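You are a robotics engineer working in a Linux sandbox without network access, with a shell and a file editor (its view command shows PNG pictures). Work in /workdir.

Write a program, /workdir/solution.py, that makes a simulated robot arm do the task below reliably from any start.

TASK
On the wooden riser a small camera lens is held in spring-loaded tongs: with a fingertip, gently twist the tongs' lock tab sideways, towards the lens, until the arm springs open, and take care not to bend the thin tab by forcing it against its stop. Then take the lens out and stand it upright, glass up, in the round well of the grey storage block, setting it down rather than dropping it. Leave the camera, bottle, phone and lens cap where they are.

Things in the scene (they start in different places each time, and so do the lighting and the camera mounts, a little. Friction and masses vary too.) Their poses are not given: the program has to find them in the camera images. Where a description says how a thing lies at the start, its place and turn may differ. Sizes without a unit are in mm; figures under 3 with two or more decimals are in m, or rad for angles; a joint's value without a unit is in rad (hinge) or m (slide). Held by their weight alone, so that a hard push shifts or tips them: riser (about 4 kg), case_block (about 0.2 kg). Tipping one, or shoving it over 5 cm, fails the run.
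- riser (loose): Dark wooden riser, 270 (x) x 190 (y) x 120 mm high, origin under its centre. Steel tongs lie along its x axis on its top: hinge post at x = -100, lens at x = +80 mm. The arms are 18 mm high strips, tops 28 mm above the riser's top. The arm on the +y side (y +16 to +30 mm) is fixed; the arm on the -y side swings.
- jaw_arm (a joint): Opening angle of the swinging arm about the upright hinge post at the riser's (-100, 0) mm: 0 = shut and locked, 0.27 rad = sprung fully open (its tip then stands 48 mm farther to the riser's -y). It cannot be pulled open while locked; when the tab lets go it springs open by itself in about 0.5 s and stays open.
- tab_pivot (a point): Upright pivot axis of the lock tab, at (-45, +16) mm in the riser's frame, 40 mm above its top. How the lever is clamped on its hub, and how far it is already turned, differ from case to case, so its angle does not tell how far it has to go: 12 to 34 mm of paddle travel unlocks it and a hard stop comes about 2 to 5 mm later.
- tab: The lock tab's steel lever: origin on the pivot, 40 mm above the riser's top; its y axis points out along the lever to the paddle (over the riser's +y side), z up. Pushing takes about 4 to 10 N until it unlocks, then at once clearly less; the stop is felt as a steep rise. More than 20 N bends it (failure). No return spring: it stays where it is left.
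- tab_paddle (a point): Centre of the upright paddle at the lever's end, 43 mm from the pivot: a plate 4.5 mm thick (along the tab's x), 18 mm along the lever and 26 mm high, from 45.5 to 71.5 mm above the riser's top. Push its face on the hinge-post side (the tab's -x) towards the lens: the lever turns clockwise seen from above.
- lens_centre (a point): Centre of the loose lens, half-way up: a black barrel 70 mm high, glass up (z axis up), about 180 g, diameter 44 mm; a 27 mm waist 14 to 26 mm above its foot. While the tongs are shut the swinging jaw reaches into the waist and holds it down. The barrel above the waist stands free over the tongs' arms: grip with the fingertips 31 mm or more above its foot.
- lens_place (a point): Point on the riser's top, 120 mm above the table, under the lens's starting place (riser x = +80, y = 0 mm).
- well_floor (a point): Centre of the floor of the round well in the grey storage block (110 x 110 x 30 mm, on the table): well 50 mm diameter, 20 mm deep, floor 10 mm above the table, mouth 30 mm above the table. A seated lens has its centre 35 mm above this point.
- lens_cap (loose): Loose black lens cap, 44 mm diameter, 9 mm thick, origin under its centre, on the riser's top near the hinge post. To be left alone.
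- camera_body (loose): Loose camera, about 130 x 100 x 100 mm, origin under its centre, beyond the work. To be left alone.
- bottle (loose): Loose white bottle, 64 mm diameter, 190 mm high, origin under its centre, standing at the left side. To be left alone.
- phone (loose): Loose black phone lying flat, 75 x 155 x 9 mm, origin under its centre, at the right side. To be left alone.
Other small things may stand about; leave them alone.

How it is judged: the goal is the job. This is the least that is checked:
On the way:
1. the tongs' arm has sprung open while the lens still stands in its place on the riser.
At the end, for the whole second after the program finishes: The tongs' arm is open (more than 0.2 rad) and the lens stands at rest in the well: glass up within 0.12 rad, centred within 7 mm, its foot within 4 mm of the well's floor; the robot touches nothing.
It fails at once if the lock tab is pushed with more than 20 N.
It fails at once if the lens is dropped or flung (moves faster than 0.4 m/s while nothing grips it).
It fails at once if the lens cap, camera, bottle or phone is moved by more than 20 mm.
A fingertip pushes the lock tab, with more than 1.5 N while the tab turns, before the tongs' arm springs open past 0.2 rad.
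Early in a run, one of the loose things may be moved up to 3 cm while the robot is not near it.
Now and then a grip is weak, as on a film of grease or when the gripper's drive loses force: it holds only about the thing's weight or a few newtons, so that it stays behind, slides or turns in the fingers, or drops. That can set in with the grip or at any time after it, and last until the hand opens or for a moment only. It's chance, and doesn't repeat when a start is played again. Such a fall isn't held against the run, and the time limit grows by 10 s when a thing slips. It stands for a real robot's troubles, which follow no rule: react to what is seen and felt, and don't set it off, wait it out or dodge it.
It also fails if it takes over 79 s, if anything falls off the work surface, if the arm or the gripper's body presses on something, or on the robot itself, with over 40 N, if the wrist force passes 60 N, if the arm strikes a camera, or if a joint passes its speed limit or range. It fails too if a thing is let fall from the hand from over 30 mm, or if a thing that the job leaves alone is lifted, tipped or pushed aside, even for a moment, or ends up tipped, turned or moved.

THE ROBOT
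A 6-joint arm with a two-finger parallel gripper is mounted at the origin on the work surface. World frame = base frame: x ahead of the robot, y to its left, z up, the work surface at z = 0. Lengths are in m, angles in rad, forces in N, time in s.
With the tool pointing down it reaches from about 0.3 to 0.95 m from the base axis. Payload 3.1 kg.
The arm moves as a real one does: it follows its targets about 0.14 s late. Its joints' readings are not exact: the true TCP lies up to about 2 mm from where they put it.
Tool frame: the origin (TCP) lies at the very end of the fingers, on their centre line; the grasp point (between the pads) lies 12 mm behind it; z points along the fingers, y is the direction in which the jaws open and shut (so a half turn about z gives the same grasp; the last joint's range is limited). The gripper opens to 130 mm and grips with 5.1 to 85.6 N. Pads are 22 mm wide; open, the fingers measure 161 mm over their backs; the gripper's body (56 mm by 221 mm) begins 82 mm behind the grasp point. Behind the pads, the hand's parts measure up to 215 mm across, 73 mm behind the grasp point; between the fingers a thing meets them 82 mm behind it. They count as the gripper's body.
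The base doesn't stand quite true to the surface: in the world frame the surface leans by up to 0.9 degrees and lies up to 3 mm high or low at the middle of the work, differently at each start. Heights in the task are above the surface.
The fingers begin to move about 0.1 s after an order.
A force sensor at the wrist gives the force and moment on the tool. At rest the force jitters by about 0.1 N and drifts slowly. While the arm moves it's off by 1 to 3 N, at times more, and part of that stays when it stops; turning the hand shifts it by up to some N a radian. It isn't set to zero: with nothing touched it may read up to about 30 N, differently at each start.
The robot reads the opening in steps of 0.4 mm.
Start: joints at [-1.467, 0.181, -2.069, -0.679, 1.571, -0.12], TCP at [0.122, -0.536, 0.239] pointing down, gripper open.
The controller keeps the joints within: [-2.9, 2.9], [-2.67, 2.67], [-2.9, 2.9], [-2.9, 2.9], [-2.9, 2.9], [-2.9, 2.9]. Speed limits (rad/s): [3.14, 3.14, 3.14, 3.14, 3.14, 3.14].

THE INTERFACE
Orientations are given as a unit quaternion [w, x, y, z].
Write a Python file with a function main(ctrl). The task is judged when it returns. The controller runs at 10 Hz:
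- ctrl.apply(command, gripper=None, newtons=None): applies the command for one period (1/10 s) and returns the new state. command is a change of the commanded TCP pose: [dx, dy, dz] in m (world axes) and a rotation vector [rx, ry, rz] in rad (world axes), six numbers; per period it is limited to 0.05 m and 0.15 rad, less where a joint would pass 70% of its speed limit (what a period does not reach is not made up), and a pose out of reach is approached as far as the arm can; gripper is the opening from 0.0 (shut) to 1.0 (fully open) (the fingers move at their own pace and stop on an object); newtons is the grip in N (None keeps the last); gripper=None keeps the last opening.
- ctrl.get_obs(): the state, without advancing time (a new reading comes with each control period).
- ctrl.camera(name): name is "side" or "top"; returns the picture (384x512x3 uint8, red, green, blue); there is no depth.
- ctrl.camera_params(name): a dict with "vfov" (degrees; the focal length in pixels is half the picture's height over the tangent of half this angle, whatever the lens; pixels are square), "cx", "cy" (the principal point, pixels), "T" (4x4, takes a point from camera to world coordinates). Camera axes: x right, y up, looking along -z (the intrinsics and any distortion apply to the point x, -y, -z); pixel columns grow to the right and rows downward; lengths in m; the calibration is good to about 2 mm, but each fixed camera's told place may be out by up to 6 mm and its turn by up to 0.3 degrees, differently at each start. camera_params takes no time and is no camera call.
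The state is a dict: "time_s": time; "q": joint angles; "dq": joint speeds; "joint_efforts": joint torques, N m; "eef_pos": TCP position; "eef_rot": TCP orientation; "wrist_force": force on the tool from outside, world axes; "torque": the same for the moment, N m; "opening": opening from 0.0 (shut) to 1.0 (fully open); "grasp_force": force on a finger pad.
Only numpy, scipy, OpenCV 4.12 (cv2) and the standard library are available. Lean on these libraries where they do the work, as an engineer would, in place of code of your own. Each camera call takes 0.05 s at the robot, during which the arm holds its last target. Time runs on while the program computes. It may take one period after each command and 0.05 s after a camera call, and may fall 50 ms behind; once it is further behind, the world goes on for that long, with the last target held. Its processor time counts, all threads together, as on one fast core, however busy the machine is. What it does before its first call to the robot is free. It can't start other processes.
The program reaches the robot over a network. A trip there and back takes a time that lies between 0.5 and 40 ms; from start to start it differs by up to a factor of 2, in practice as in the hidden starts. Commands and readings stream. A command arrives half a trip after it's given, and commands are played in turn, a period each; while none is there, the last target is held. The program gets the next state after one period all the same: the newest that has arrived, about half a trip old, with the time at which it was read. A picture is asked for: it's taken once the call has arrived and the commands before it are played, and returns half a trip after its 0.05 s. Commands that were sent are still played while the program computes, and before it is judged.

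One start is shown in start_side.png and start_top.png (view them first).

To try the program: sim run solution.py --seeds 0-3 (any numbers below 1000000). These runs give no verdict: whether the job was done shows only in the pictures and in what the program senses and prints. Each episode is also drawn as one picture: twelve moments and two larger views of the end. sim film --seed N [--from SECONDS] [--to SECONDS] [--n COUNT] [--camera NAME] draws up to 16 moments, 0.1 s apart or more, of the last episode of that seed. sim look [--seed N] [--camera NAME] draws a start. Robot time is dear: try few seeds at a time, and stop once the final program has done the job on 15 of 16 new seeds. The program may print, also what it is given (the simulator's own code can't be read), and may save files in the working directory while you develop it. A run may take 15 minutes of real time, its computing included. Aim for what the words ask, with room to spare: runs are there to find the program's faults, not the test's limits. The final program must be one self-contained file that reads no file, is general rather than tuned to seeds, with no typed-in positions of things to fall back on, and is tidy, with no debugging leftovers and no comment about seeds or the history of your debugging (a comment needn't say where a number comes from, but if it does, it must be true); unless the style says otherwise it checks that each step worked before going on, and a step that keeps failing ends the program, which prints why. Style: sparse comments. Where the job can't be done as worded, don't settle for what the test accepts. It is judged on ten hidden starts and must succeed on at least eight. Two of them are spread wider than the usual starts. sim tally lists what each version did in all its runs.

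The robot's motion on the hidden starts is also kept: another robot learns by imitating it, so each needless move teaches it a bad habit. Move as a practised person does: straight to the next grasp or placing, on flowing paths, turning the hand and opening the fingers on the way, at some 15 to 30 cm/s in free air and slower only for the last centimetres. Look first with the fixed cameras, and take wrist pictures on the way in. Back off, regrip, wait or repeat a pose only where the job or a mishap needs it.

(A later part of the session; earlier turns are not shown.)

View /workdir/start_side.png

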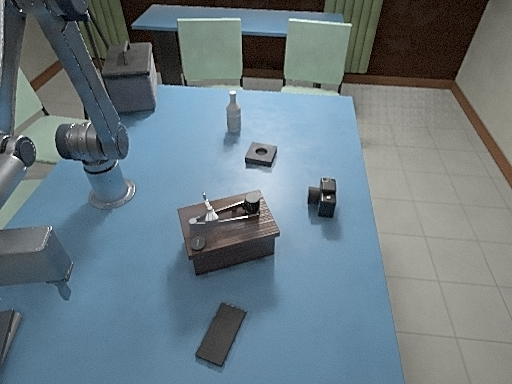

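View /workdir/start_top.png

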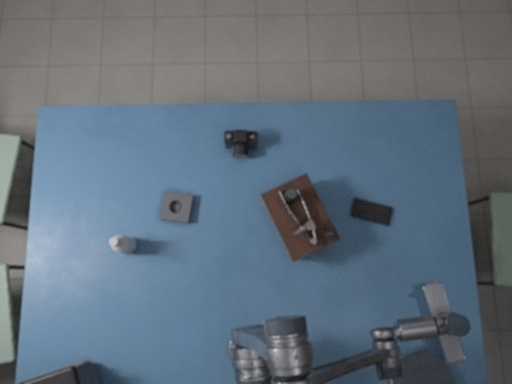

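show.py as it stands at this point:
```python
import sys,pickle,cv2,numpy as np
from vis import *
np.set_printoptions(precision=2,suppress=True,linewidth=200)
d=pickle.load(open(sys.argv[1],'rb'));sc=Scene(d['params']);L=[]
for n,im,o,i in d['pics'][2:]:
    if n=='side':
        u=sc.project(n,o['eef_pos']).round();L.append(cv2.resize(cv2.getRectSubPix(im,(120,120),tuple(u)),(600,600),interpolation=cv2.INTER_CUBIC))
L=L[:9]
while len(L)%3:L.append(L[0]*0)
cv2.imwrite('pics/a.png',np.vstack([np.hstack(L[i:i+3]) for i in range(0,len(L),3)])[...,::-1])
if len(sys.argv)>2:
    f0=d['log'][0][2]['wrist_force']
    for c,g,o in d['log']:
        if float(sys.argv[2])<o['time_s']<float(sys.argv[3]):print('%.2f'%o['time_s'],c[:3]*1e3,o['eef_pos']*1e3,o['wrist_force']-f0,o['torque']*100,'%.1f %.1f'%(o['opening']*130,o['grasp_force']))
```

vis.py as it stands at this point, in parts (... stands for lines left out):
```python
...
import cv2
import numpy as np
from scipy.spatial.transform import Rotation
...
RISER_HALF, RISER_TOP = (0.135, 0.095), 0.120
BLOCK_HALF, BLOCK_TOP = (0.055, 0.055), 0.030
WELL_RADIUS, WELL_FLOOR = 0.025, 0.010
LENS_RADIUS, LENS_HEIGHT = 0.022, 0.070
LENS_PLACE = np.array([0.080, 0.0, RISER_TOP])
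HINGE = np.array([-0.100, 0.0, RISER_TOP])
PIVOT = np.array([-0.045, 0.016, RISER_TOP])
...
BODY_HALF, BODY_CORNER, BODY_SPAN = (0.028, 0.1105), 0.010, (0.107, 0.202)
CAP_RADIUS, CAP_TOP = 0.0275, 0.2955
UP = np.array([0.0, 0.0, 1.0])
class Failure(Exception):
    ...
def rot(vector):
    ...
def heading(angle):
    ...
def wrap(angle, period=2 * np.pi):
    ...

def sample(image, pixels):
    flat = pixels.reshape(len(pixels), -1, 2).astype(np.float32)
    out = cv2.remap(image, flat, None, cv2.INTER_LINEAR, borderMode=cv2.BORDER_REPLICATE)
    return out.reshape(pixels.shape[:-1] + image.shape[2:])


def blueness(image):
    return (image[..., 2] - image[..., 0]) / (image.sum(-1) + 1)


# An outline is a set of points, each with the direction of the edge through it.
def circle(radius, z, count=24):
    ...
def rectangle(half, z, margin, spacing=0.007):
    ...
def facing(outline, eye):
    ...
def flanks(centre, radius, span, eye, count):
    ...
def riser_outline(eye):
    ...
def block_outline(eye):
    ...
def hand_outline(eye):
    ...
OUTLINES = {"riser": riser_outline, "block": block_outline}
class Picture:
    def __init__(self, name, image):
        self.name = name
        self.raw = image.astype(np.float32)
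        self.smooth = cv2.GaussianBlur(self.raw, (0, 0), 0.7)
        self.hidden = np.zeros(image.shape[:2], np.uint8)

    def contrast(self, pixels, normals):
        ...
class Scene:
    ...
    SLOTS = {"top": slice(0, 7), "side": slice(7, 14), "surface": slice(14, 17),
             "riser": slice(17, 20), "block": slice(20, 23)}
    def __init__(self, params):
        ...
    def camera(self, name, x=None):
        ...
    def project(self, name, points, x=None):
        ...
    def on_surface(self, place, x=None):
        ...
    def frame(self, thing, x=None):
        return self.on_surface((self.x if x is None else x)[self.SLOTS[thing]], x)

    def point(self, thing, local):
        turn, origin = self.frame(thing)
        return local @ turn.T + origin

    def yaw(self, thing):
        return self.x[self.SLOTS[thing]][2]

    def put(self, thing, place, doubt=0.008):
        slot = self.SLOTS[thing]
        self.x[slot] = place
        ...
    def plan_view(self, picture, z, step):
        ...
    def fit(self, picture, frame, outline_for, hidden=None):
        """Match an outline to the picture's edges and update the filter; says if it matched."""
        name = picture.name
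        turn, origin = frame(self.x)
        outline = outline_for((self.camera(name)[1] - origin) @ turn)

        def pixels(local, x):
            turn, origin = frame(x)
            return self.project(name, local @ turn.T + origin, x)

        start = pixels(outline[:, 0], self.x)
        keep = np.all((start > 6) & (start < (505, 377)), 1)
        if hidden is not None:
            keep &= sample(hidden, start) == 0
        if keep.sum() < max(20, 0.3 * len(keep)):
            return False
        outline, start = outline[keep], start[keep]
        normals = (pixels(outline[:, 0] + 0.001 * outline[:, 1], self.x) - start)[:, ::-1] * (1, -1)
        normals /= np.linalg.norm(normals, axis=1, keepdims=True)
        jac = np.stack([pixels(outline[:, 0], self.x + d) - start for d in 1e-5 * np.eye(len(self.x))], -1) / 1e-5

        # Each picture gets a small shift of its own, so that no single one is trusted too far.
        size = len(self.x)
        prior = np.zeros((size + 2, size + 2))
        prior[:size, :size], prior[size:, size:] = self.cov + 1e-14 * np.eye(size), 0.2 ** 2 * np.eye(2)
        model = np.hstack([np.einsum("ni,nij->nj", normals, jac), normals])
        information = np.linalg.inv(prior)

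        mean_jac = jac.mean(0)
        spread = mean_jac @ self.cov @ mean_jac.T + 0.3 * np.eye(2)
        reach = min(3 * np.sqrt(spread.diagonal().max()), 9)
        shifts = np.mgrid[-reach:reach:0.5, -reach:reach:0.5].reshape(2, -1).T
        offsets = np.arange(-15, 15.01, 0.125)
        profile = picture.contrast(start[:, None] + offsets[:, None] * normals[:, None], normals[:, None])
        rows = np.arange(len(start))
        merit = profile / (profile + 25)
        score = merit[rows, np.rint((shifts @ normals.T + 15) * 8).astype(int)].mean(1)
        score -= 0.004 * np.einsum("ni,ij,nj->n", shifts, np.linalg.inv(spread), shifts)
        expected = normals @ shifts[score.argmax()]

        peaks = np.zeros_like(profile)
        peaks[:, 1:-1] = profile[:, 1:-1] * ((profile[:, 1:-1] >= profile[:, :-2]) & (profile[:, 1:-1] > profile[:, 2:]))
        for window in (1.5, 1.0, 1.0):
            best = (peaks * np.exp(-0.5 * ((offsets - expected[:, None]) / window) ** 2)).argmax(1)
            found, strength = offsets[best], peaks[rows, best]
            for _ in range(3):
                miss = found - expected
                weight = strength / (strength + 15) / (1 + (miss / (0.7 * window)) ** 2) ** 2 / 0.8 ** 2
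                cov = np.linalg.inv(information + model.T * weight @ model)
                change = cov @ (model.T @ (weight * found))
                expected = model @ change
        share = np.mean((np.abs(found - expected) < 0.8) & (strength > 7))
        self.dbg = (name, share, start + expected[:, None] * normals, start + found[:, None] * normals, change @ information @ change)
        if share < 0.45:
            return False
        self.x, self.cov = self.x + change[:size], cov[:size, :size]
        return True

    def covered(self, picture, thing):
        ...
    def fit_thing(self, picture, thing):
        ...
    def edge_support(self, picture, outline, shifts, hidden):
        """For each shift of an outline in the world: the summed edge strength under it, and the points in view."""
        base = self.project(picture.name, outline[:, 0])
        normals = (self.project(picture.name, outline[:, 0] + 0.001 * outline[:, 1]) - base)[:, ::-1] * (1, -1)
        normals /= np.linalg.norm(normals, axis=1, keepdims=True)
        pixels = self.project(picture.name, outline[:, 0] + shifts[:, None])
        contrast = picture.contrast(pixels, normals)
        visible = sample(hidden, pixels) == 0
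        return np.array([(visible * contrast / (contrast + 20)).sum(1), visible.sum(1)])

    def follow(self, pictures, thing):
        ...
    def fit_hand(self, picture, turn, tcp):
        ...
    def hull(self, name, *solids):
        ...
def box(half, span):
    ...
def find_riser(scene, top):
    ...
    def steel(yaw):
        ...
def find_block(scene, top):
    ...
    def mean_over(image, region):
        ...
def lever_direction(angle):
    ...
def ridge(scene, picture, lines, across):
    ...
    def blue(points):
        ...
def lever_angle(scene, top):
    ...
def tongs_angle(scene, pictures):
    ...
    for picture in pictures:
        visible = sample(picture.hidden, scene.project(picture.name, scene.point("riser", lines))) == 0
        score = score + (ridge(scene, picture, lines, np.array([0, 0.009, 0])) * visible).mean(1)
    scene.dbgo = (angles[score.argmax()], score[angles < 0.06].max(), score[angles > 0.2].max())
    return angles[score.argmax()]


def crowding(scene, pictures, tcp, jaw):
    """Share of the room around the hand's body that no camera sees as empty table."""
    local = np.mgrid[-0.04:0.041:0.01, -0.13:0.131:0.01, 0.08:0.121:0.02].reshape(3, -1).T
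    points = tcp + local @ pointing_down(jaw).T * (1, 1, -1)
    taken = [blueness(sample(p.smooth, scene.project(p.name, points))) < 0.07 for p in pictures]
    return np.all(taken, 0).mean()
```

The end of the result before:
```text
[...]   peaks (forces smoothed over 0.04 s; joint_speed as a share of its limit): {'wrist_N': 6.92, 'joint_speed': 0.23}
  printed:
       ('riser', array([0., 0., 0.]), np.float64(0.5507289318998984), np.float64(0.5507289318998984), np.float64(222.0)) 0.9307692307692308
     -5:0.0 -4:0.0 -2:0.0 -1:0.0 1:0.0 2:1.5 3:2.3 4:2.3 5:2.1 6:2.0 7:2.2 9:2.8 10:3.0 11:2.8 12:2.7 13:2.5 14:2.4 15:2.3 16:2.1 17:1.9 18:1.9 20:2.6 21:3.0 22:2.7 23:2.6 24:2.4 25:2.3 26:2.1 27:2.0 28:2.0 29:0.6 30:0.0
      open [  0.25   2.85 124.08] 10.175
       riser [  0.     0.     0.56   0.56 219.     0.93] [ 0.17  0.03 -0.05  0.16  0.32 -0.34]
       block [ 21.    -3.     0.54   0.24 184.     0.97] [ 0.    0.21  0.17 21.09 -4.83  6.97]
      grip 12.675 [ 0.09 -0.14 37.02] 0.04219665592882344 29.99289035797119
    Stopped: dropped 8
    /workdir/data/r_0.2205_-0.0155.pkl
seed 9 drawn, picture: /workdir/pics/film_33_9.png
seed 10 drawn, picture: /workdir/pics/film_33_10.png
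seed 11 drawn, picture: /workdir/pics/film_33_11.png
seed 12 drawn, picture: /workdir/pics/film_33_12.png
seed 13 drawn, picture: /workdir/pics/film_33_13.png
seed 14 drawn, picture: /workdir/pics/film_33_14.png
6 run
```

```bash
cd /workdir; mkdir -p drops; for p in 9:0.2294_-0.0162 10:0.2561_-0.0446 11:0.1982_-0.0244 12:0.2039_-0.0058 13:0.2510_-0.0349 14:0.2205_-0.0155; do mv data/r_${p#*:}.pkl drops/d$(printf %02d ${p%:*}).pkl; done
cat > t5.py <<'E'
import pickle,glob,cv2,numpy as np
R=[]
for f in sorted(glob.glob('drops/d*.pkl')):
    d=pickle.load(open(f,'rb'));p=d['pics']
    R.append(np.hstack([p[i][1][90:340,110:410] for i in(-6,-4,-2,-5,-3,-1)]))
cv2.imwrite('pics/a.png',(np.vstack(R)[...,::-1]*1.25).clip(0,255).astype('u1'))
E
python3 t5.py
```

View /workdir/pics/a.png

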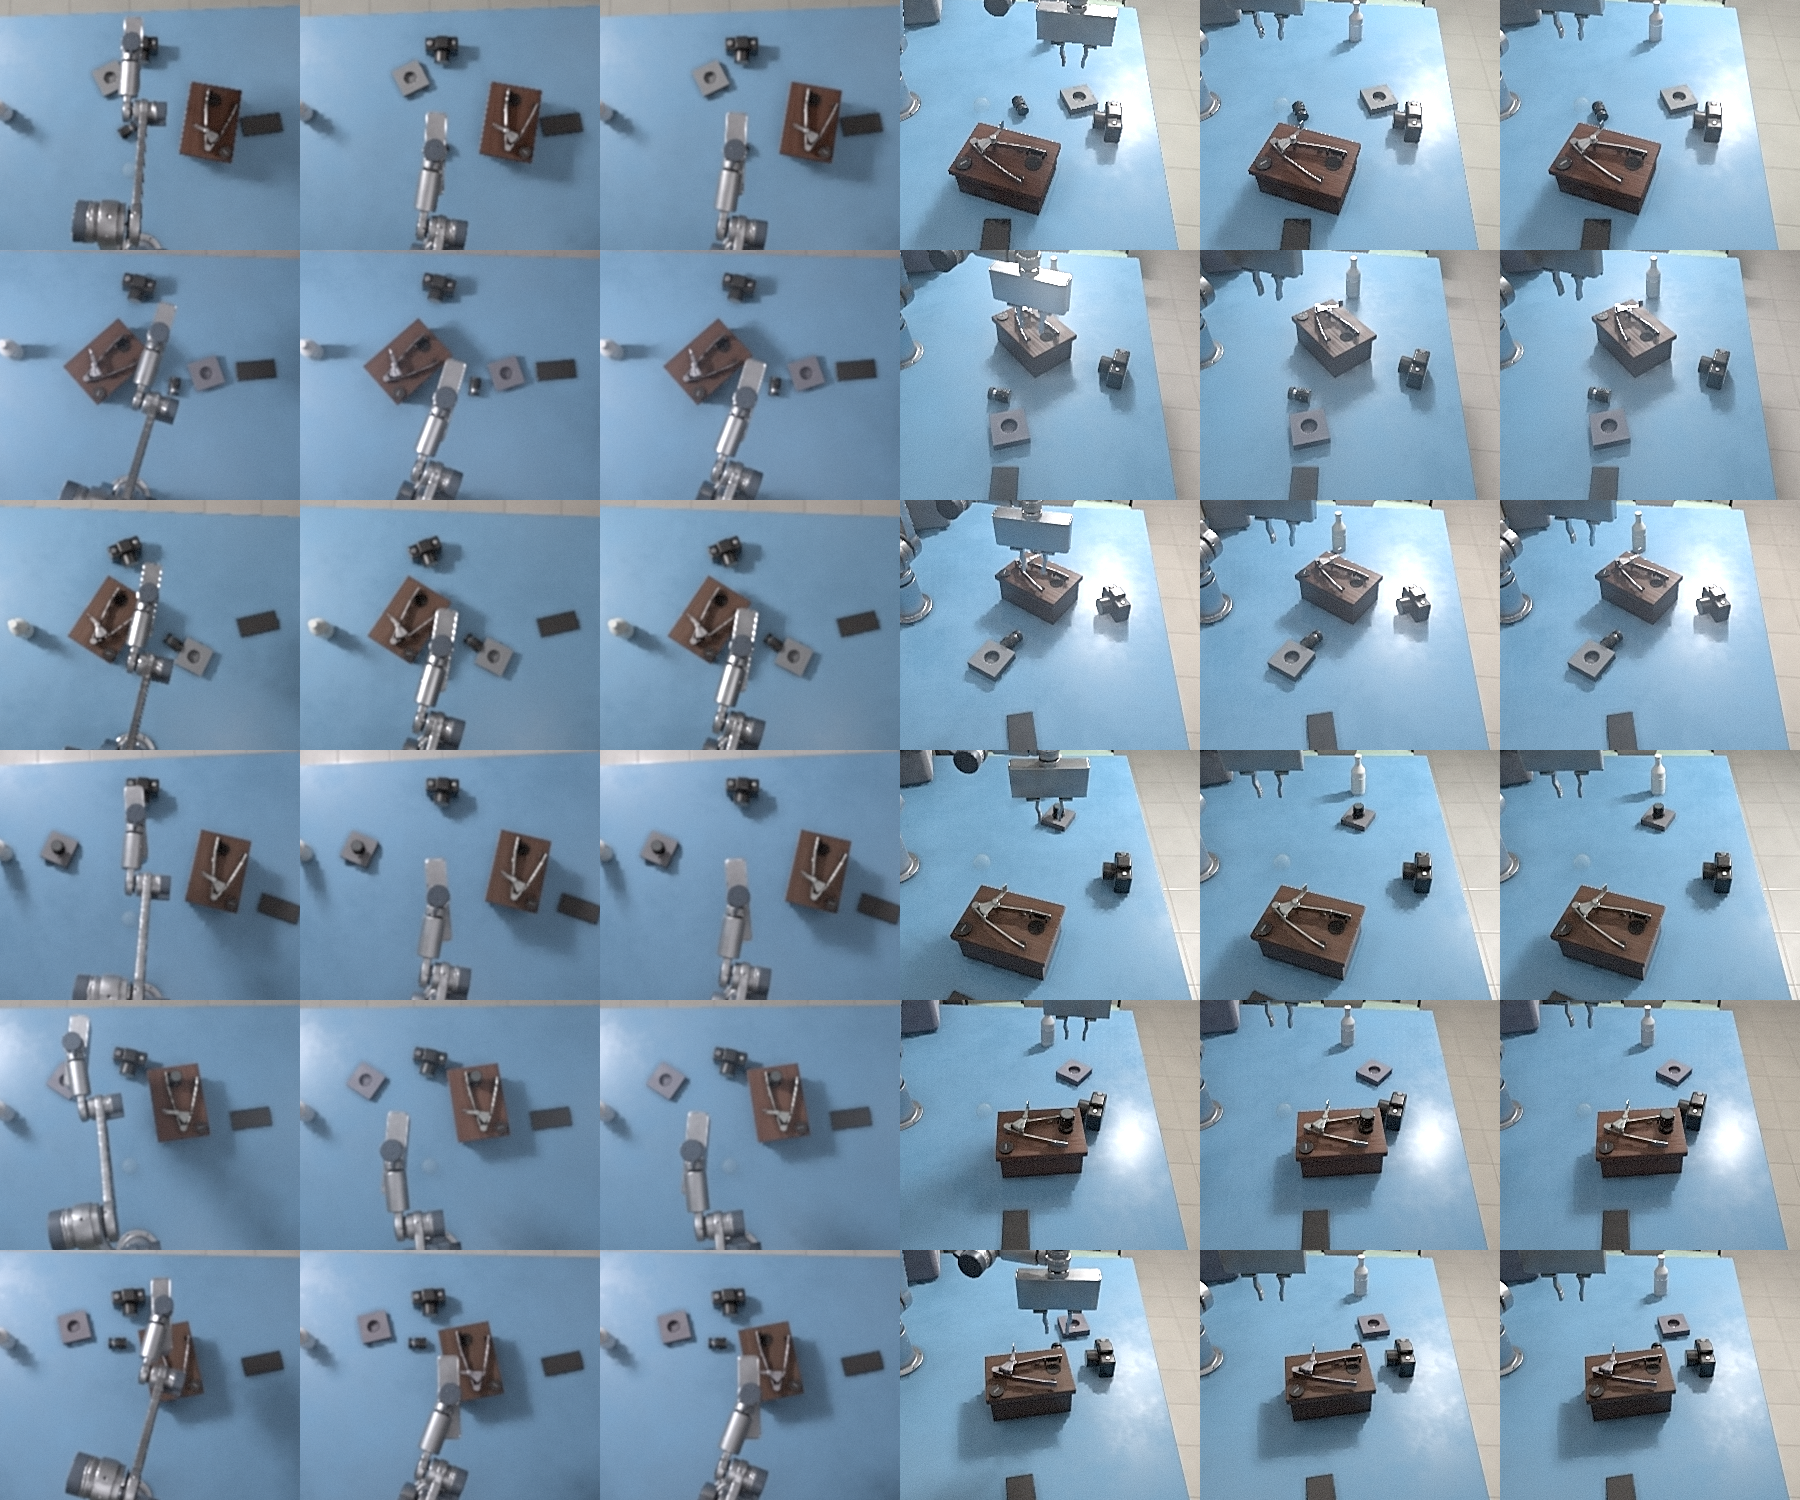

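```bash
cd /workdir; python3 show.py drops/d13.pkl 9.5 12; cat > t5.py <<'E'
import pickle,glob,cv2,numpy as np
R=[]
for f,(a,b) in zip(sorted(glob.glob('drops/d*.pkl')),(((126,131),(119,105)),((174,136),(99,144)),((175,141),(113,139)),((58,97),(157,62)),((174,76),(166,118)),((117,93),(157,98)))):
    d=pickle.load(open(f,'rb'));p=d['pics']
    R.append(np.vstack([cv2.resize(cv2.getRectSubPix(p[i][1],(40,40),(c[0]+110,c[1]+90)),(320,320),interpolation=cv2.INTER_CUBIC) for i,c in((-2,a),(-1,b))]))
cv2.imwrite('pics/a.png',(np.hstack(R)[...,::-1]*1.4).clip(0,255).astype('u1'))
E
python3 t5.py; sim tally | tail -5
```

View /workdir/pics/a.png

```text
9.59 [0. 0. 0.] [ 616.44 -142.39  158.8 ] [0.73 0.51 0.69] [40.36 -3.32 21.39] 74.9 0.0
9.69 [0. 0. 0.] [ 616.46 -142.01  158.46] [0.85 0.42 1.  ] [41.69 -3.57 21.4 ] 74.9 0.0
9.79 [0. 0. 0.] [ 616.42 -141.87  158.26] [0.96 0.49 0.92] [41.61 -3.12 20.84] 60.9 0.0
9.89 [0. 0. 0.] [ 616.39 -141.87  158.17] [0.81 0.54 1.53] [44.94  5.   20.73] 42.2 30.0
9.99 [0. 0. 0.] [ 616.39 -141.87  158.17] [0.7  0.54 1.27] [43.39  1.95 21.23] 42.2 30.0
10.23 [ 0.   -0.03  0.39] [ 616.34 -141.95  158.06] [0.79 0.71 1.57] [43.94  8.86 20.85] 42.6 8.9
10.33 [ 0.04 -0.29  3.33] [ 616.34 -141.96  158.06] [0.54 0.68 1.42] [44.37  8.6  22.22] 42.6 8.9
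10.43 [ 0.1  -0.74  8.44] [ 615.1  -141.58  158.12] [ 0.52  0.37 -1.21] [41.22 -3.57 22.3 ] 42.6 8.9
10.53 [ 0.17 -1.26 14.33] [ 614.58 -141.43  163.83] [ 0.1   0.81 -0.79] [42.85  3.31 21.52] 42.6 8.9
10.63 [ 0.24 -1.52 19.44] [ 615.55 -142.7   176.68] [ 1.19 -0.01 -1.05] [40.47  0.51 21.27] 42.6 8.9
10.73 [ 0.61  3.49 22.01] [ 616.01 -144.33  193.8 ] [0.6  1.12 0.03] [39.43 -2.85 21.95] 22.0 0.0
10.83 [ 1.26 15.06 16.47] [ 616.28 -145.73  214.35] [ 0.39 -1.51  0.57] [22.83 -2.74 21.75] 2.6 0.0
10.93 [ 1.51 21.96  5.44] [ 617.66 -136.2   232.56] [ 0.6  -1.08  2.6 ] [27.34 -2.89 21.5 ] 0.4 0.0
11.03 [ 1.47 22.8   0.16] [ 619.18 -118.07  242.88] [0.53 0.4  1.49] [36.6  -3.32 23.24] 0.4 0.0
11.13 [ 1.47 22.8   0.  ] [620.84 -96.13 246.45] [0.68 0.06 0.57] [40.66 -2.55 23.37] 0.4 0.0
11.23 [ 1.47 22.8   0.  ] [623.44 -73.68 248.44] [1.26 0.59 0.65] [39.97 -3.28 23.28] 0.4 0.0
11.33 [ 1.47 22.8   0.  ] [625.54 -50.79 249.18] [0.98 0.4  1.29] [41.29 -4.19 22.61] 0.4 0.0
11.43 [ 1.47 22.8   0.  ] [626.83 -27.53 249.08] [1.89 0.4  0.76] [39.9  -4.52 23.28] 0.4 0.0
11.53 [ 1.47 22.8   0.  ] [627.19  -4.03 248.9 ] [0.8  0.51 0.75] [40.73 -3.15 22.53] 0.4 0.0
11.63 [ 1.47 22.8   0.  ] [628.04  19.89 248.93] [ 0.36  0.1  -0.11] [41.11 -2.5  22.6 ] 0.4 0.0
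11.73 [ 1.47 22.8   0.  ] [629.55  43.71 249.09] [0.87 1.06 0.19] [38.19 -2.63 22.54] 0.4 0.0
11.83 [ 1.47 22.8   0.  ] [631.    66.45 249.11] [0.91 0.57 0.05] [39.64 -3.39 22.3 ] 0.4 0.0
11.93 [ 1.47 22.8   0.  ] [632.46  89.21 249.12] [1.65 0.42 0.62] [40.2  -3.17 22.1 ] 0.4 0.0
version 4, probe.py: 1 runs, on seeds 3; peak wrist force 34 N, highest fall 53 mm, largest shift of a thing to be left alone 138 mm
version 5, dev.py: 3 runs, on seeds 3-5; peak wrist force 12 N, highest fall 0 mm, largest shift of a thing to be left alone 14 mm
version 6, dev.py: 4 runs, on seeds 5-8; peak wrist force 16 N, highest fall 0 mm, largest shift of a thing to be left alone 0 mm
version 7, drop.py: 6 runs, on seeds 9-14; peak wrist force 8 N, highest fall 204 mm, largest shift of a thing to be left alone 0 mm
The program as it stands hasn't run.
```

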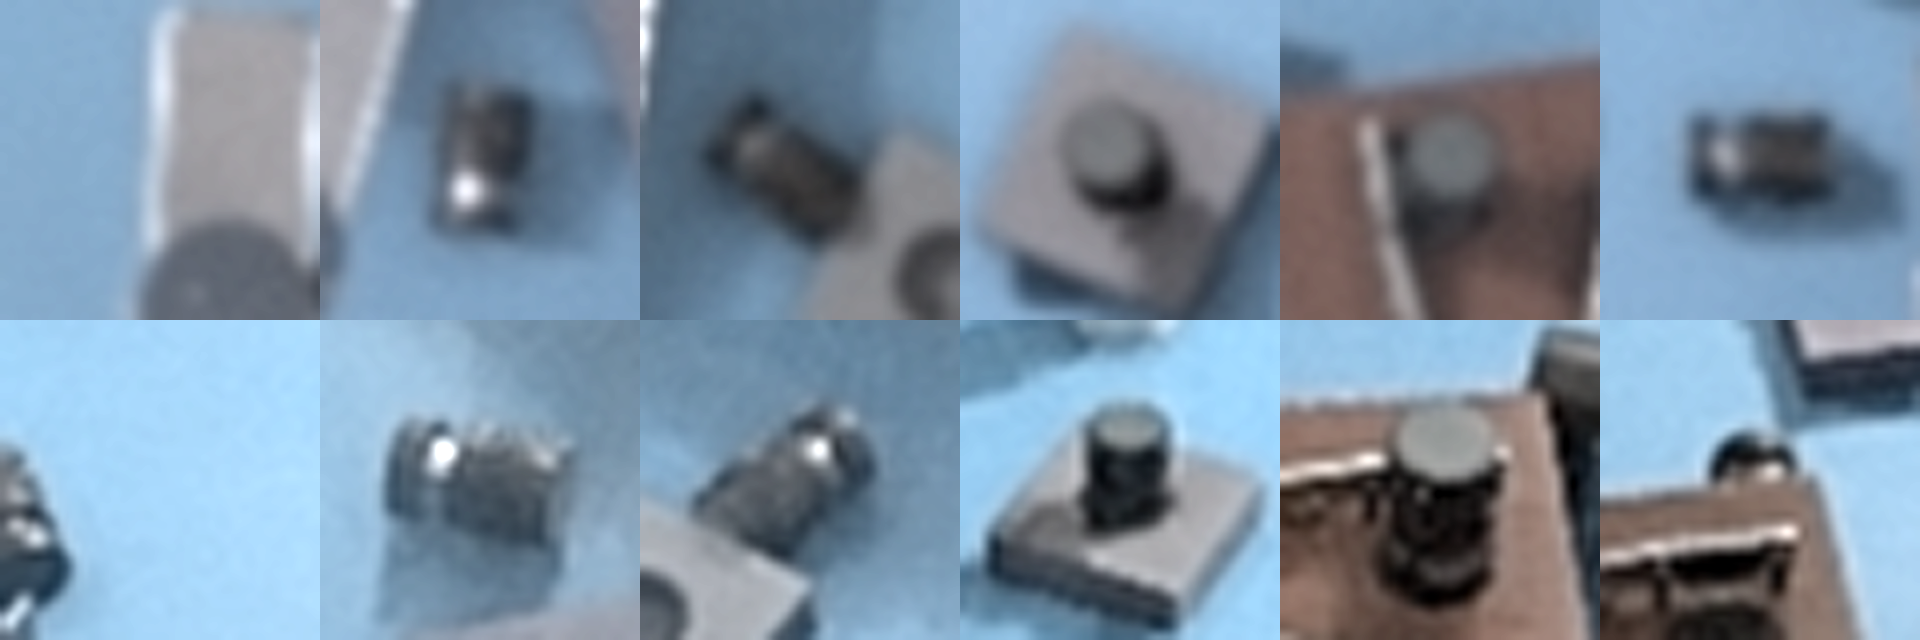

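```bash
cd /workdir; python3 - <<'E'
s=open('vis.py').read()
i=s.index('def crowding')
s=s[:i]+'''def unit(vector):
    return vector / np.linalg.norm(vector)


def lens_edges(eye, axis):
    """Edge points about the lens's centre, their directions, and the way to their brighter side if known."""
    across = unit(np.cross(axis, eye))
    front, near = np.cross(across, axis), np.sign(axis @ eye)
    view = abs(axis @ unit(eye))
    half, edges = LENS_HEIGHT / 2, []
    for side in (-across, across):
        for s in np.linspace(-0.03, 0.03, 3 if view > 0.9 else 11):
            edges.append((LENS_RADIUS * side + s * axis, axis, side))
    for angle in np.linspace(-1.2, 1.2, 9):
        out = np.cos(angle) * front + np.sin(angle) * across
        along = np.cross(axis, out)
        edges.append((LENS_RADIUS * out - near * half * axis, along, view * out - (1 - view) * near * axis))
        glass = near > 0 and view > 0.35
        back = np.zeros(3) if glass else (1 - view) * near * axis - view * out
        edges.append((near * half * axis - LENS_RADIUS * out, along, back))
        if glass:
            edges.append((half * axis + LENS_RADIUS * out, along, -out))
    return np.array(edges)


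def match_lens(scene, pictures, centres, axis):
    """How well a lens at each of some nearby centres fits the pictures' edges, from -1 to 1."""
    total, count, middle = 0, 0, centres.mean(0)
    for picture in pictures:
        edges = lens_edges(scene.camera(picture.name)[1] - middle, axis)
        base, along, bright = (scene.project(picture.name, middle + edges[:, 0] + 0.001 * offset)
                               for offset in (0, edges[:, 1], edges[:, 2]))
        normals = normals_of(along - base)
        sign = np.sign(np.einsum("ij,ij->i", normals, bright - base))
        pixels = scene.project(picture.name, edges[:, 0] + centres[:, None])
        step = sample(picture.light, pixels + 0.8 * normals) - sample(picture.light, pixels - 0.8 * normals)
        step = np.where(sign == 0, np.abs(step), sign * step)
        visible = sample(picture.hidden, pixels) == 0
        total, count = total + (visible * step / (np.abs(step) + 0.15)).sum(1), count + visible.sum(1)
    return total / (count + 12)


def lens_near(scene, pictures, centre, axis, reach, step=0.002):
    """Score and centre of the best match within a level square about a centre."""
    shifts = np.mgrid[-reach:reach + 1e-6:step, -reach:reach + 1e-6:step, 0:1].reshape(3, -1).T
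    scores = match_lens(scene, pictures, centre + shifts, axis)
    return scores.max(), centre + shifts[scores.argmax()]


def new_dark_spots(scene, top, earlier, count=3):
    """Points on the riser, block or table under the largest dark, colourless changes in the top picture."""
    changed = np.min([np.linalg.norm(top.smooth - old.smooth, axis=-1) for old in earlier], 0) > 22
    dark = (np.abs(blueness(top.smooth)) < 0.12) & (top.light < np.median(top.light) - 0.2)
    spots = cv2.GaussianBlur(np.float32(changed & dark & (top.hidden == 0)), (0, 0), 4)
    turn, eye, focal, centre = scene.camera("top")
    for _ in range(count):
        pixel = cv2.minMaxLoc(spots)[3]
        cv2.circle(spots, pixel, 14, 0, -1)
        ray = turn @ np.r_[np.subtract(pixel, centre) * (1, -1) / focal, -1]
        for thing, half, z in (("riser", RISER_HALF, RISER_TOP), ("block", BLOCK_HALF, BLOCK_TOP), (None, 0, 0)):
            point = eye + ray * (z + 0.03 - eye[2]) / ray[2]
            if thing is None or np.all(np.abs(scene.local(thing, point)[:2]) < half):
                yield scene.on_surface(point)[1] + z * UP
                break


def search_lens(scene, pictures, earlier):
    """Score, centre and foot-to-glass axis of a fallen lens, standing or lying."""
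    options = []
    for spot in new_dark_spots(scene, pictures[0], earlier):
        options.append((*lens_near(scene, pictures, spot + LENS_HEIGHT / 2 * UP, UP, 0.018), UP))
        for axis in heading(np.radians(np.arange(0, 360, 15))):
            options.append((*lens_near(scene, pictures, spot + LENS_RADIUS * UP, axis, 0.018, 0.003), axis))
    score, centre, axis = max(options, key=lambda option: option[0])
    if axis[2] == 0:
        axes = heading(np.arctan2(axis[1], axis[0]) + np.radians(np.arange(-12, 13, 2)))
        score, centre, axis = max(((*lens_near(scene, pictures, centre, axis, 0.004, 0.001), axis) for axis in axes),
                                  key=lambda option: option[0])
        # The waist, near the foot, shows as a band brighter than the barrel.
        band = 0.015 * axis + np.linspace(-0.02, 0.02, 15)[:, None] * np.cross(axis, UP) + 0.003 * UP
        top = pictures[0]
        ahead, behind = (sample(top.light, scene.project("top", centre + band * (end, end, 1))).mean() for end in (1, -1))
        scene.dbgl = ahead - behind
        axis = axis * np.sign(behind - ahead)
    return score, centre, axis


'''+s[i:]
s=s.replace('''        self.raw = image.astype(np.float32)
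        self.smooth = cv2.GaussianBlur(self.raw, (0, 0), 0.7)
''','''        self.smooth = cv2.GaussianBlur(image.astype(np.float32), (0, 0), 0.7)
        self.light = np.log(cv2.cvtColor(self.smooth, cv2.COLOR_RGB2GRAY) + 10)
''')
s=s.replace('''    def yaw(self, thing):''','''    def local(self, thing, points):
        turn, origin = self.frame(thing)
        return (points - origin) @ turn

    def yaw(self, thing):''')
s=s.replace('''def blueness''','''def normals_of(tangents):
    return tangents[:, ::-1] * (1, -1) / np.linalg.norm(tangents, axis=1, keepdims=True)


def blueness''')
s=s.replace('''(pixels(outline[:, 0] + 0.001 * outline[:, 1], self.x) - start)[:, ::-1] * (1, -1)
        normals /= np.linalg.norm(normals, axis=1, keepdims=True)''','normals_of(pixels(outline[:, 0] + 0.001 * outline[:, 1], self.x) - start)')
s=s.replace('''(self.project(picture.name, outline[:, 0] + 0.001 * outline[:, 1]) - base)[:, ::-1] * (1, -1)
        normals /= np.linalg.norm(normals, axis=1, keepdims=True)''','normals_of(self.project(picture.name, outline[:, 0] + 0.001 * outline[:, 1]) - base)')
open('vis.py','w').write(s)
E
cat > t6.py <<'E'
import pickle,glob,time
exec(open('vis.py').read()+open('arm.py').read()+''.join(l for l in open('task.py') if '#DBG' not in l))
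np.set_printoptions(precision=2,suppress=True,linewidth=200)
class C:
    def __init__(s,d):s.d=d;s.i=0
    def camera_params(s,n):return s.d['params'][n]
    def camera(s,n):s.i+=1;assert s.d['pics'][s.i-1][0]==n;return s.d['pics'][s.i-1][1]
    def get_obs(s):return s.d['pics'][max(s.i-1,0)][2]
R=[]
for f in sorted(glob.glob('drops/d*.pkl')):
    d=pickle.load(open(f,'rb'));c=C(d);j=Job(c);sc=j.scene;sc.x=d['notes']['x'];sc.middle=d['notes']['middle']
    def lk(i):c.i=i%len(d['pics']);return j.look(())
    first=lk(0);un=lk(-10);print(f)
    for i in (-10,-6,-2):
        P=lk(i)
        for nm,cen,r in(('place',sc.point('riser',LENS_PLACE)+.035*UP,.02),('well',j.well()+.035*UP,.004)):
            s,p=lens_near(sc,P,cen,UP,r);print('  ',i,nm,'%.2f'%s,(p-cen)*1e3,end='')
        print()
    t=time.process_time();s,p,a=search_lens(sc,P,[first[0],un[0]]);print('  search %.2f'%s,p,a,getattr(sc,'dbgl',0),time.process_time()-t)
    col=[]
    for pic in P:
        u=sc.project(pic.name,p).round();im=(cv2.resize(cv2.getRectSubPix(pic.smooth,(41,41),tuple(u)),(328,328),interpolation=cv2.INTER_CUBIC)*1.4).clip(0,255).astype('u1')
        for q in sc.project(pic.name,p+lens_edges(sc.camera(pic.name)[1]-p,a)[:,0]):cv2.circle(im,np.int32((q-u)*8+164),2,(255,255,0),-1)
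        cv2.circle(im,np.int32((sc.project(pic.name,p+.035*a)-u)*8+164),4,(255,0,0),-1);col.append(im)
    R.append(np.vstack(col))
cv2.imwrite('pics/a.png',np.hstack(R)[...,::-1])
E
python3 t6.py
```

View /workdir/pics/a.png

```text
drops/d09.pkl
   -10 place 0.40 [2. 0. 0.]   -10 well 0.25 [-2. -4.  0.]
   -6 place 0.24 [18. -6.  0.]   -6 well 0.24 [-4. -4.  0.]
   -2 place 0.24 [ 8. -4.  0.]   -2 well 0.23 [-4. -4.  0.]
  search 0.26 [ 0.03 -0.05  0.02] [-0.05 -1.   -0.  ] 0.0025491714 0.278261085
drops/d10.pkl
   -10 place 0.35 [ 0. -2.  0.]   -10 well 0.25 [-2.  4.  0.]
   -6 place 0.26 [-2.  0.  0.]   -6 well 0.26 [-2.  0.  0.]
   -2 place 0.24 [0. 2. 0.]   -2 well 0.26 [-2.  0.  0.]
  search 0.26 [-0.12  0.14  0.03] [-0.92  0.39 -0.  ] 0.062276363 0.5374191589999999
drops/d11.pkl
   -10 place 0.39 [0. 2. 0.]   -10 well 0.29 [-2.  4.  0.]
   -6 place 0.31 [ 0. -2.  0.]   -6 well 0.27 [-2.  2.  0.]
   -2 place 0.29 [ 0. -2.  0.]   -2 well 0.26 [0. 4. 0.]
  search 0.49 [ 0.41 -0.13  0.02] [-0.59 -0.81 -0.  ] 0.29494715 0.5376048839999998
drops/d12.pkl
   -10 place 0.48 [-2.  4.  0.]   -10 well 0.16 [-2. -2.  0.]
   -6 place 0.28 [ 2. -4.  0.]   -6 well 0.39 [0. 4. 0.]
   -2 place 0.32 [ 6. -4.  0.]   -2 well 0.48 [0. 4. 0.]
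  search 0.43 [ 0.53 -0.32  0.14] [ 0.97 -0.26  0.  ] -0.22868133 0.5011304929999998
drops/d13.pkl
   -10 place 0.46 [-2. -2.  0.]   -10 well 0.17 [-2. -2.  0.]
   -6 place 0.41 [0. 0. 0.]   -6 well 0.17 [-2. -4.  0.]
   -2 place 0.42 [ 2. -2.  0.]   -2 well 0.17 [-2. -2.  0.]
  search 0.27 [0.05 0.01 0.02] [ 0.14 -0.99  0.  ] -0.021369457 0.3459497319999998
drops/d14.pkl
   -10 place 0.50 [2. 4. 0.]   -10 well 0.17 [-2. -2.  0.]
   -6 place 0.37 [0. 0. 0.]   -6 well 0.21 [-4. -2.  0.]
   -2 place 0.32 [ 0. -2.  0.]   -2 well 0.17 [-2. -4.  0.]
  search 0.30 [ 0.03 -0.06  0.02] [-0.63 -0.78 -0.  ] 0.05673313 0.34958770200000044
```

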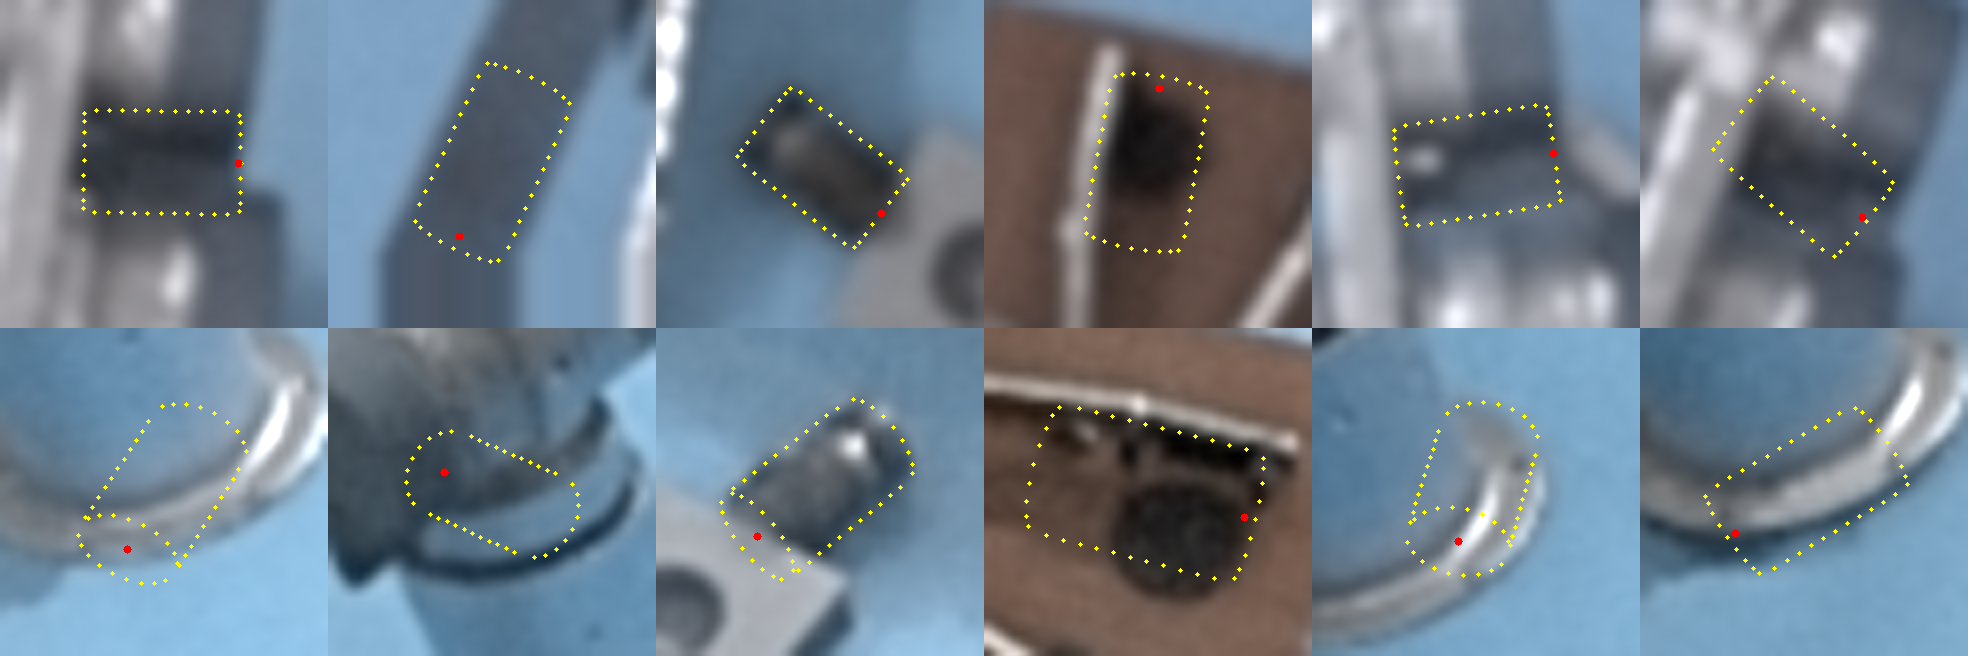

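```bash
cd /workdir; python3 - <<'E'
s=open('vis.py').read()
i=s.index('def lens_edges');j=s.index('def crowding')
s=s[:i]+'''def match_standing(scene, pictures, centres):
    """How well a standing lens fits at each centre: an even grey disc with a dark barrel below it."""
    middle, scores, weights = centres.mean(0), 0, 0
    glass = (centres + LENS_HEIGHT / 2 * UP)[:, None]
    for picture in pictures:
        def pixels(points):
            return scene.project(picture.name, points)

        eye = scene.camera(picture.name)[1] - middle
        out = heading(np.arctan2(eye[1], eye[0]) + np.linspace(-np.pi, np.pi, 24, endpoint=False))
        rim = pixels(glass + LENS_RADIUS * out)
        normals = -normals_of(pixels(glass[0] + LENS_RADIUS * out + 0.001 * np.cross(out, UP)) - rim[0])
        contrast = picture.contrast(rim, normals)
        face = sample(picture.smooth, pixels(glass + LENS_RADIUS * np.vstack([0.7 * out[::2], 0.3 * out[::6]])))
        light = np.log(face.mean(-1) + 10)
        score = (contrast / (contrast + 15)).mean(1) - 1.5 * light.std(1) - 2 * np.abs(blueness(face)).mean(1)
        if picture.name == "side":
            barrel = sample(picture.light, pixels(glass + LENS_RADIUS * out[8:17] - 0.012 * UP))
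            score += 0.6 * np.minimum(light.mean(1)[:, None] - barrel - 0.5, 0).mean(1)
        weight = (1.0 if picture.name == "side" else 0.3) * (np.mean(sample(picture.hidden, rim) == 0) > 0.8)
        scores, weights = scores + weight * score, weights + weight
    return scores / max(weights, 0.5)


def match_lying(scene, pictures, centres, axis):
    """How well a lying lens fits at each centre: a dark barrel's outline on a brighter ground."""
    total, count, middle = 0, 0, centres.mean(0)
    for picture in pictures:
        sight = unit(scene.camera(picture.name)[1] - middle)
        across, slant = unit(np.cross(axis, sight)), axis @ sight
        edges = [(LENS_RADIUS * side + s * axis, axis) for side in (-across, across) for s in np.linspace(-0.03, 0.03, 11)]
        for angle in np.linspace(-1.1, 1.1, 9):
            out = np.cos(angle) * np.cross(across, axis) * np.sign(slant) + np.sin(angle) * across
            edges += [(end * (LENS_HEIGHT / 2 * axis - LENS_RADIUS * out), np.cross(axis, out)) for end in (-1, 1)]
        points, along = np.transpose(edges, (1, 0, 2))
        base = scene.project(picture.name, middle + points)
        normals = normals_of(scene.project(picture.name, middle + points + 0.001 * along) - base)
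        normals *= np.sign(np.einsum("ij,ij->i", normals, base - base.mean(0)))[:, None]
        pixels = scene.project(picture.name, points + centres[:, None])
        step = sample(picture.light, pixels + 0.8 * normals) - sample(picture.light, pixels - 0.8 * normals)
        visible = sample(picture.hidden, pixels) == 0
        total, count = total + (visible * step / (np.abs(step) + 0.15)).sum(1), count + visible.sum(1)
    return total / (count + 12)


def lens_near(scene, pictures, centre, reach, step=0.002, axis=UP):
    """Score, centre and axis of the best match within a level square about a centre."""
    centres = centre + np.mgrid[-reach:reach + 1e-6:step, -reach:reach + 1e-6:step, 0:1].reshape(3, -1).T
    scores = match_standing(scene, pictures, centres) if axis[2] else match_lying(scene, pictures, centres, axis)
    return scores.max(), centres[scores.argmax()], axis


def new_dark_spots(scene, top, earlier, count=3):
    """Points on the riser, block or table under the largest dark, colourless changes in the top picture."""
    changed = np.min([np.linalg.norm(top.smooth - old.smooth, axis=-1) for old in earlier], 0) > 22
    dark = (np.abs(blueness(top.smooth)) < 0.12) & (top.light < np.median(top.light) - 0.2)
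    reach = scene.hull("top", box((0.29, 0.6), (0,)) + (0.61, 0, 0)) > 0
    pad = scene.hull("top", scene.point("riser", LENS_PLACE + circle(0.028, 0)[:, 0])) > 0
    spots = cv2.GaussianBlur(np.float32(changed & dark & reach & ~pad & (top.hidden == 0)), (0, 0), 4)
    turn, eye, focal, centre = scene.camera("top")
    for _ in range(count):
        _, size, _, pixel = cv2.minMaxLoc(spots)
        if size < 0.3:
            return
        cv2.circle(spots, pixel, 14, 0, -1)
        ray = turn @ np.r_[np.subtract(pixel, centre) * (1, -1) / focal, -1]
        for thing, half, z in (("riser", RISER_HALF, RISER_TOP), ("block", BLOCK_HALF, BLOCK_TOP), (None, 0, 0)):
            point = eye + ray * (z + 0.03 - eye[2]) / ray[2]
            if thing is None or np.all(np.abs(scene.local(thing, point)[:2]) < half):
                yield scene.on_surface(point)[1] + z * UP
                break


def search_lens(scene, pictures, earlier):
    """Score, centre and foot-to-glass axis of a fallen lens, standing or lying."""
    options = [(0.0, None, UP)]
    for spot in new_dark_spots(scene, pictures[0], earlier):
        options.append(lens_near(scene, pictures, spot + LENS_HEIGHT / 2 * UP, 0.018))
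        print("   spot", spot, options[-1][0])  #DBG
        options += [lens_near(scene, pictures, spot + LENS_RADIUS * UP, 0.018, 0.003, axis)
                    for axis in heading(np.radians(np.arange(0, 180, 15)))]
    score, centre, axis = max(options, key=lambda option: option[0])
    if not axis[2]:
        axes = heading(np.arctan2(axis[1], axis[0]) + np.radians(np.arange(-12, 13, 2)))
        score, centre, axis = max((lens_near(scene, pictures, centre, 0.004, 0.001, axis) for axis in axes),
                                  key=lambda option: option[0])
        # The waist, near the foot, shows as a band brighter than the barrel.
        band = 0.015 * axis + np.linspace(-0.02, 0.02, 15)[:, None] * np.cross(axis, UP) + 0.003 * UP
        ahead, behind = (sample(pictures[0].light, scene.project("top", centre + band * (end, end, 1))).mean()
                         for end in (1, -1))
        scene.dbgl = ahead - behind
        axis = axis if behind > ahead else -axis
    return score, centre, axis


'''+s[j:]
s=s.replace("normals = -normals_of(pixels(glass[0]","normals = normals_of(pixels(glass[0]")
open('vis.py','w').write(s)
s=open('t6.py').read()
s=s.replace("s,p=lens_near(sc,P,cen,UP,r)","s,p,_=lens_near(sc,P,cen,r)").replace("    col=[]","    if p is None: continue\n    col=[]").replace("p+lens_edges(sc.camera(pic.name)[1]-p,a)[:,0]","p+np.outer([-.035,0],a)")
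open('t6.py','w').write(s)
E
python3 t6.py
```

View /workdir/pics/a.png

```text
drops/d09.pkl
   -10 place 0.51 [4. 4. 0.]   -10 well 0.14 [ 0. -4.  0.]
   -6 place 0.06 [18. 14.  0.]   -6 well 0.09 [ 4. -4.  0.]
   -2 place 0.03 [20. 18.  0.]   -2 well 0.06 [ 4. -4.  0.]
  search 0.00 None [0. 0. 1.] 0 0.01684612200000002
drops/d10.pkl
   -10 place 0.69 [2. 2. 0.]   -10 well 0.06 [-4.  4.  0.]
   -6 place 0.09 [-8. -2.  0.]   -6 well 0.06 [2. 2. 0.]
   -2 place 0.12 [ 0. 14.  0.]   -2 well 0.06 [2. 2. 0.]
   spot [ 0.54 -0.01  0.12] 0.1310192529971783
   spot [ 0.42 -0.16  0.  ] -0.030568494246556208
   spot [0.49 0.03 0.12] 0.0012522007410342866
  search 0.44 [ 0.41 -0.16  0.02] [ 0.99 -0.12 -0.  ] 0.49203825 0.18796089500000002
drops/d11.pkl
   -10 place 0.56 [0. 2. 0.]   -10 well 0.15 [-2.  4.  0.]
   -6 place 0.35 [-12.   4.   0.]   -6 well 0.22 [-4.  4.  0.]
   -2 place 0.32 [-8.  2.  0.]   -2 well 0.20 [-4.  4.  0.]
   spot [ 0.41 -0.14 -0.  ] -0.029084943808042083
   spot [ 0.37 -0.22  0.03] 0.13238435754409203
  search 0.49 [ 0.41 -0.13  0.02] [-0.59 -0.81 -0.  ] 0.29494715 0.15996296500000007
drops/d12.pkl
   -10 place 0.45 [-2.  4.  0.]   -10 well -0.07 [-4. -4.  0.]
   -6 place -0.06 [20. 20.  0.]   -6 well 0.25 [4. 4. 0.]
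   -2 place -0.03 [20. 20.  0.]   -2 well 0.43 [0. 4. 0.]
   spot [0.56 0.26 0.03] -0.15367636313805214
   spot [ 0.49 -0.35  0.12] -0.29569085515462434
   spot [0.6  0.3  0.03] 0.030022968466465287
  search 0.46 [0.59 0.29 0.05] [-0.03 -1.   -0.  ] 0.3423338 0.19664476899999994
drops/d13.pkl
   -10 place 0.58 [4. 0. 0.]   -10 well -0.03 [-4. -4.  0.]
   -6 place 0.57 [4. 0. 0.]   -6 well -0.09 [-4. -4.  0.]
   -2 place 0.49 [4. 0. 0.]   -2 well -0.03 [-4. -4.  0.]
  search 0.00 None [0. 0. 1.] 0 0.016738087999999873
drops/d14.pkl
   -10 place 0.57 [2. 4. 0.]   -10 well -0.08 [-4. -4.  0.]
   -6 place 0.28 [-4.  2.  0.]   -6 well 0.05 [-4. -4.  0.]
   -2 place 0.19 [-12.   0.   0.]   -2 well -0.08 [-4. -4.  0.]
   spot [ 0.58  0.06 -0.  ] -0.2924361744752297
   spot [ 0.54 -0.16  0.12] -0.28625122285806215
  search 0.41 [0.58 0.06 0.02] [ 0.07 -1.   -0.  ] 0.51233864 0.17593245700000004
```

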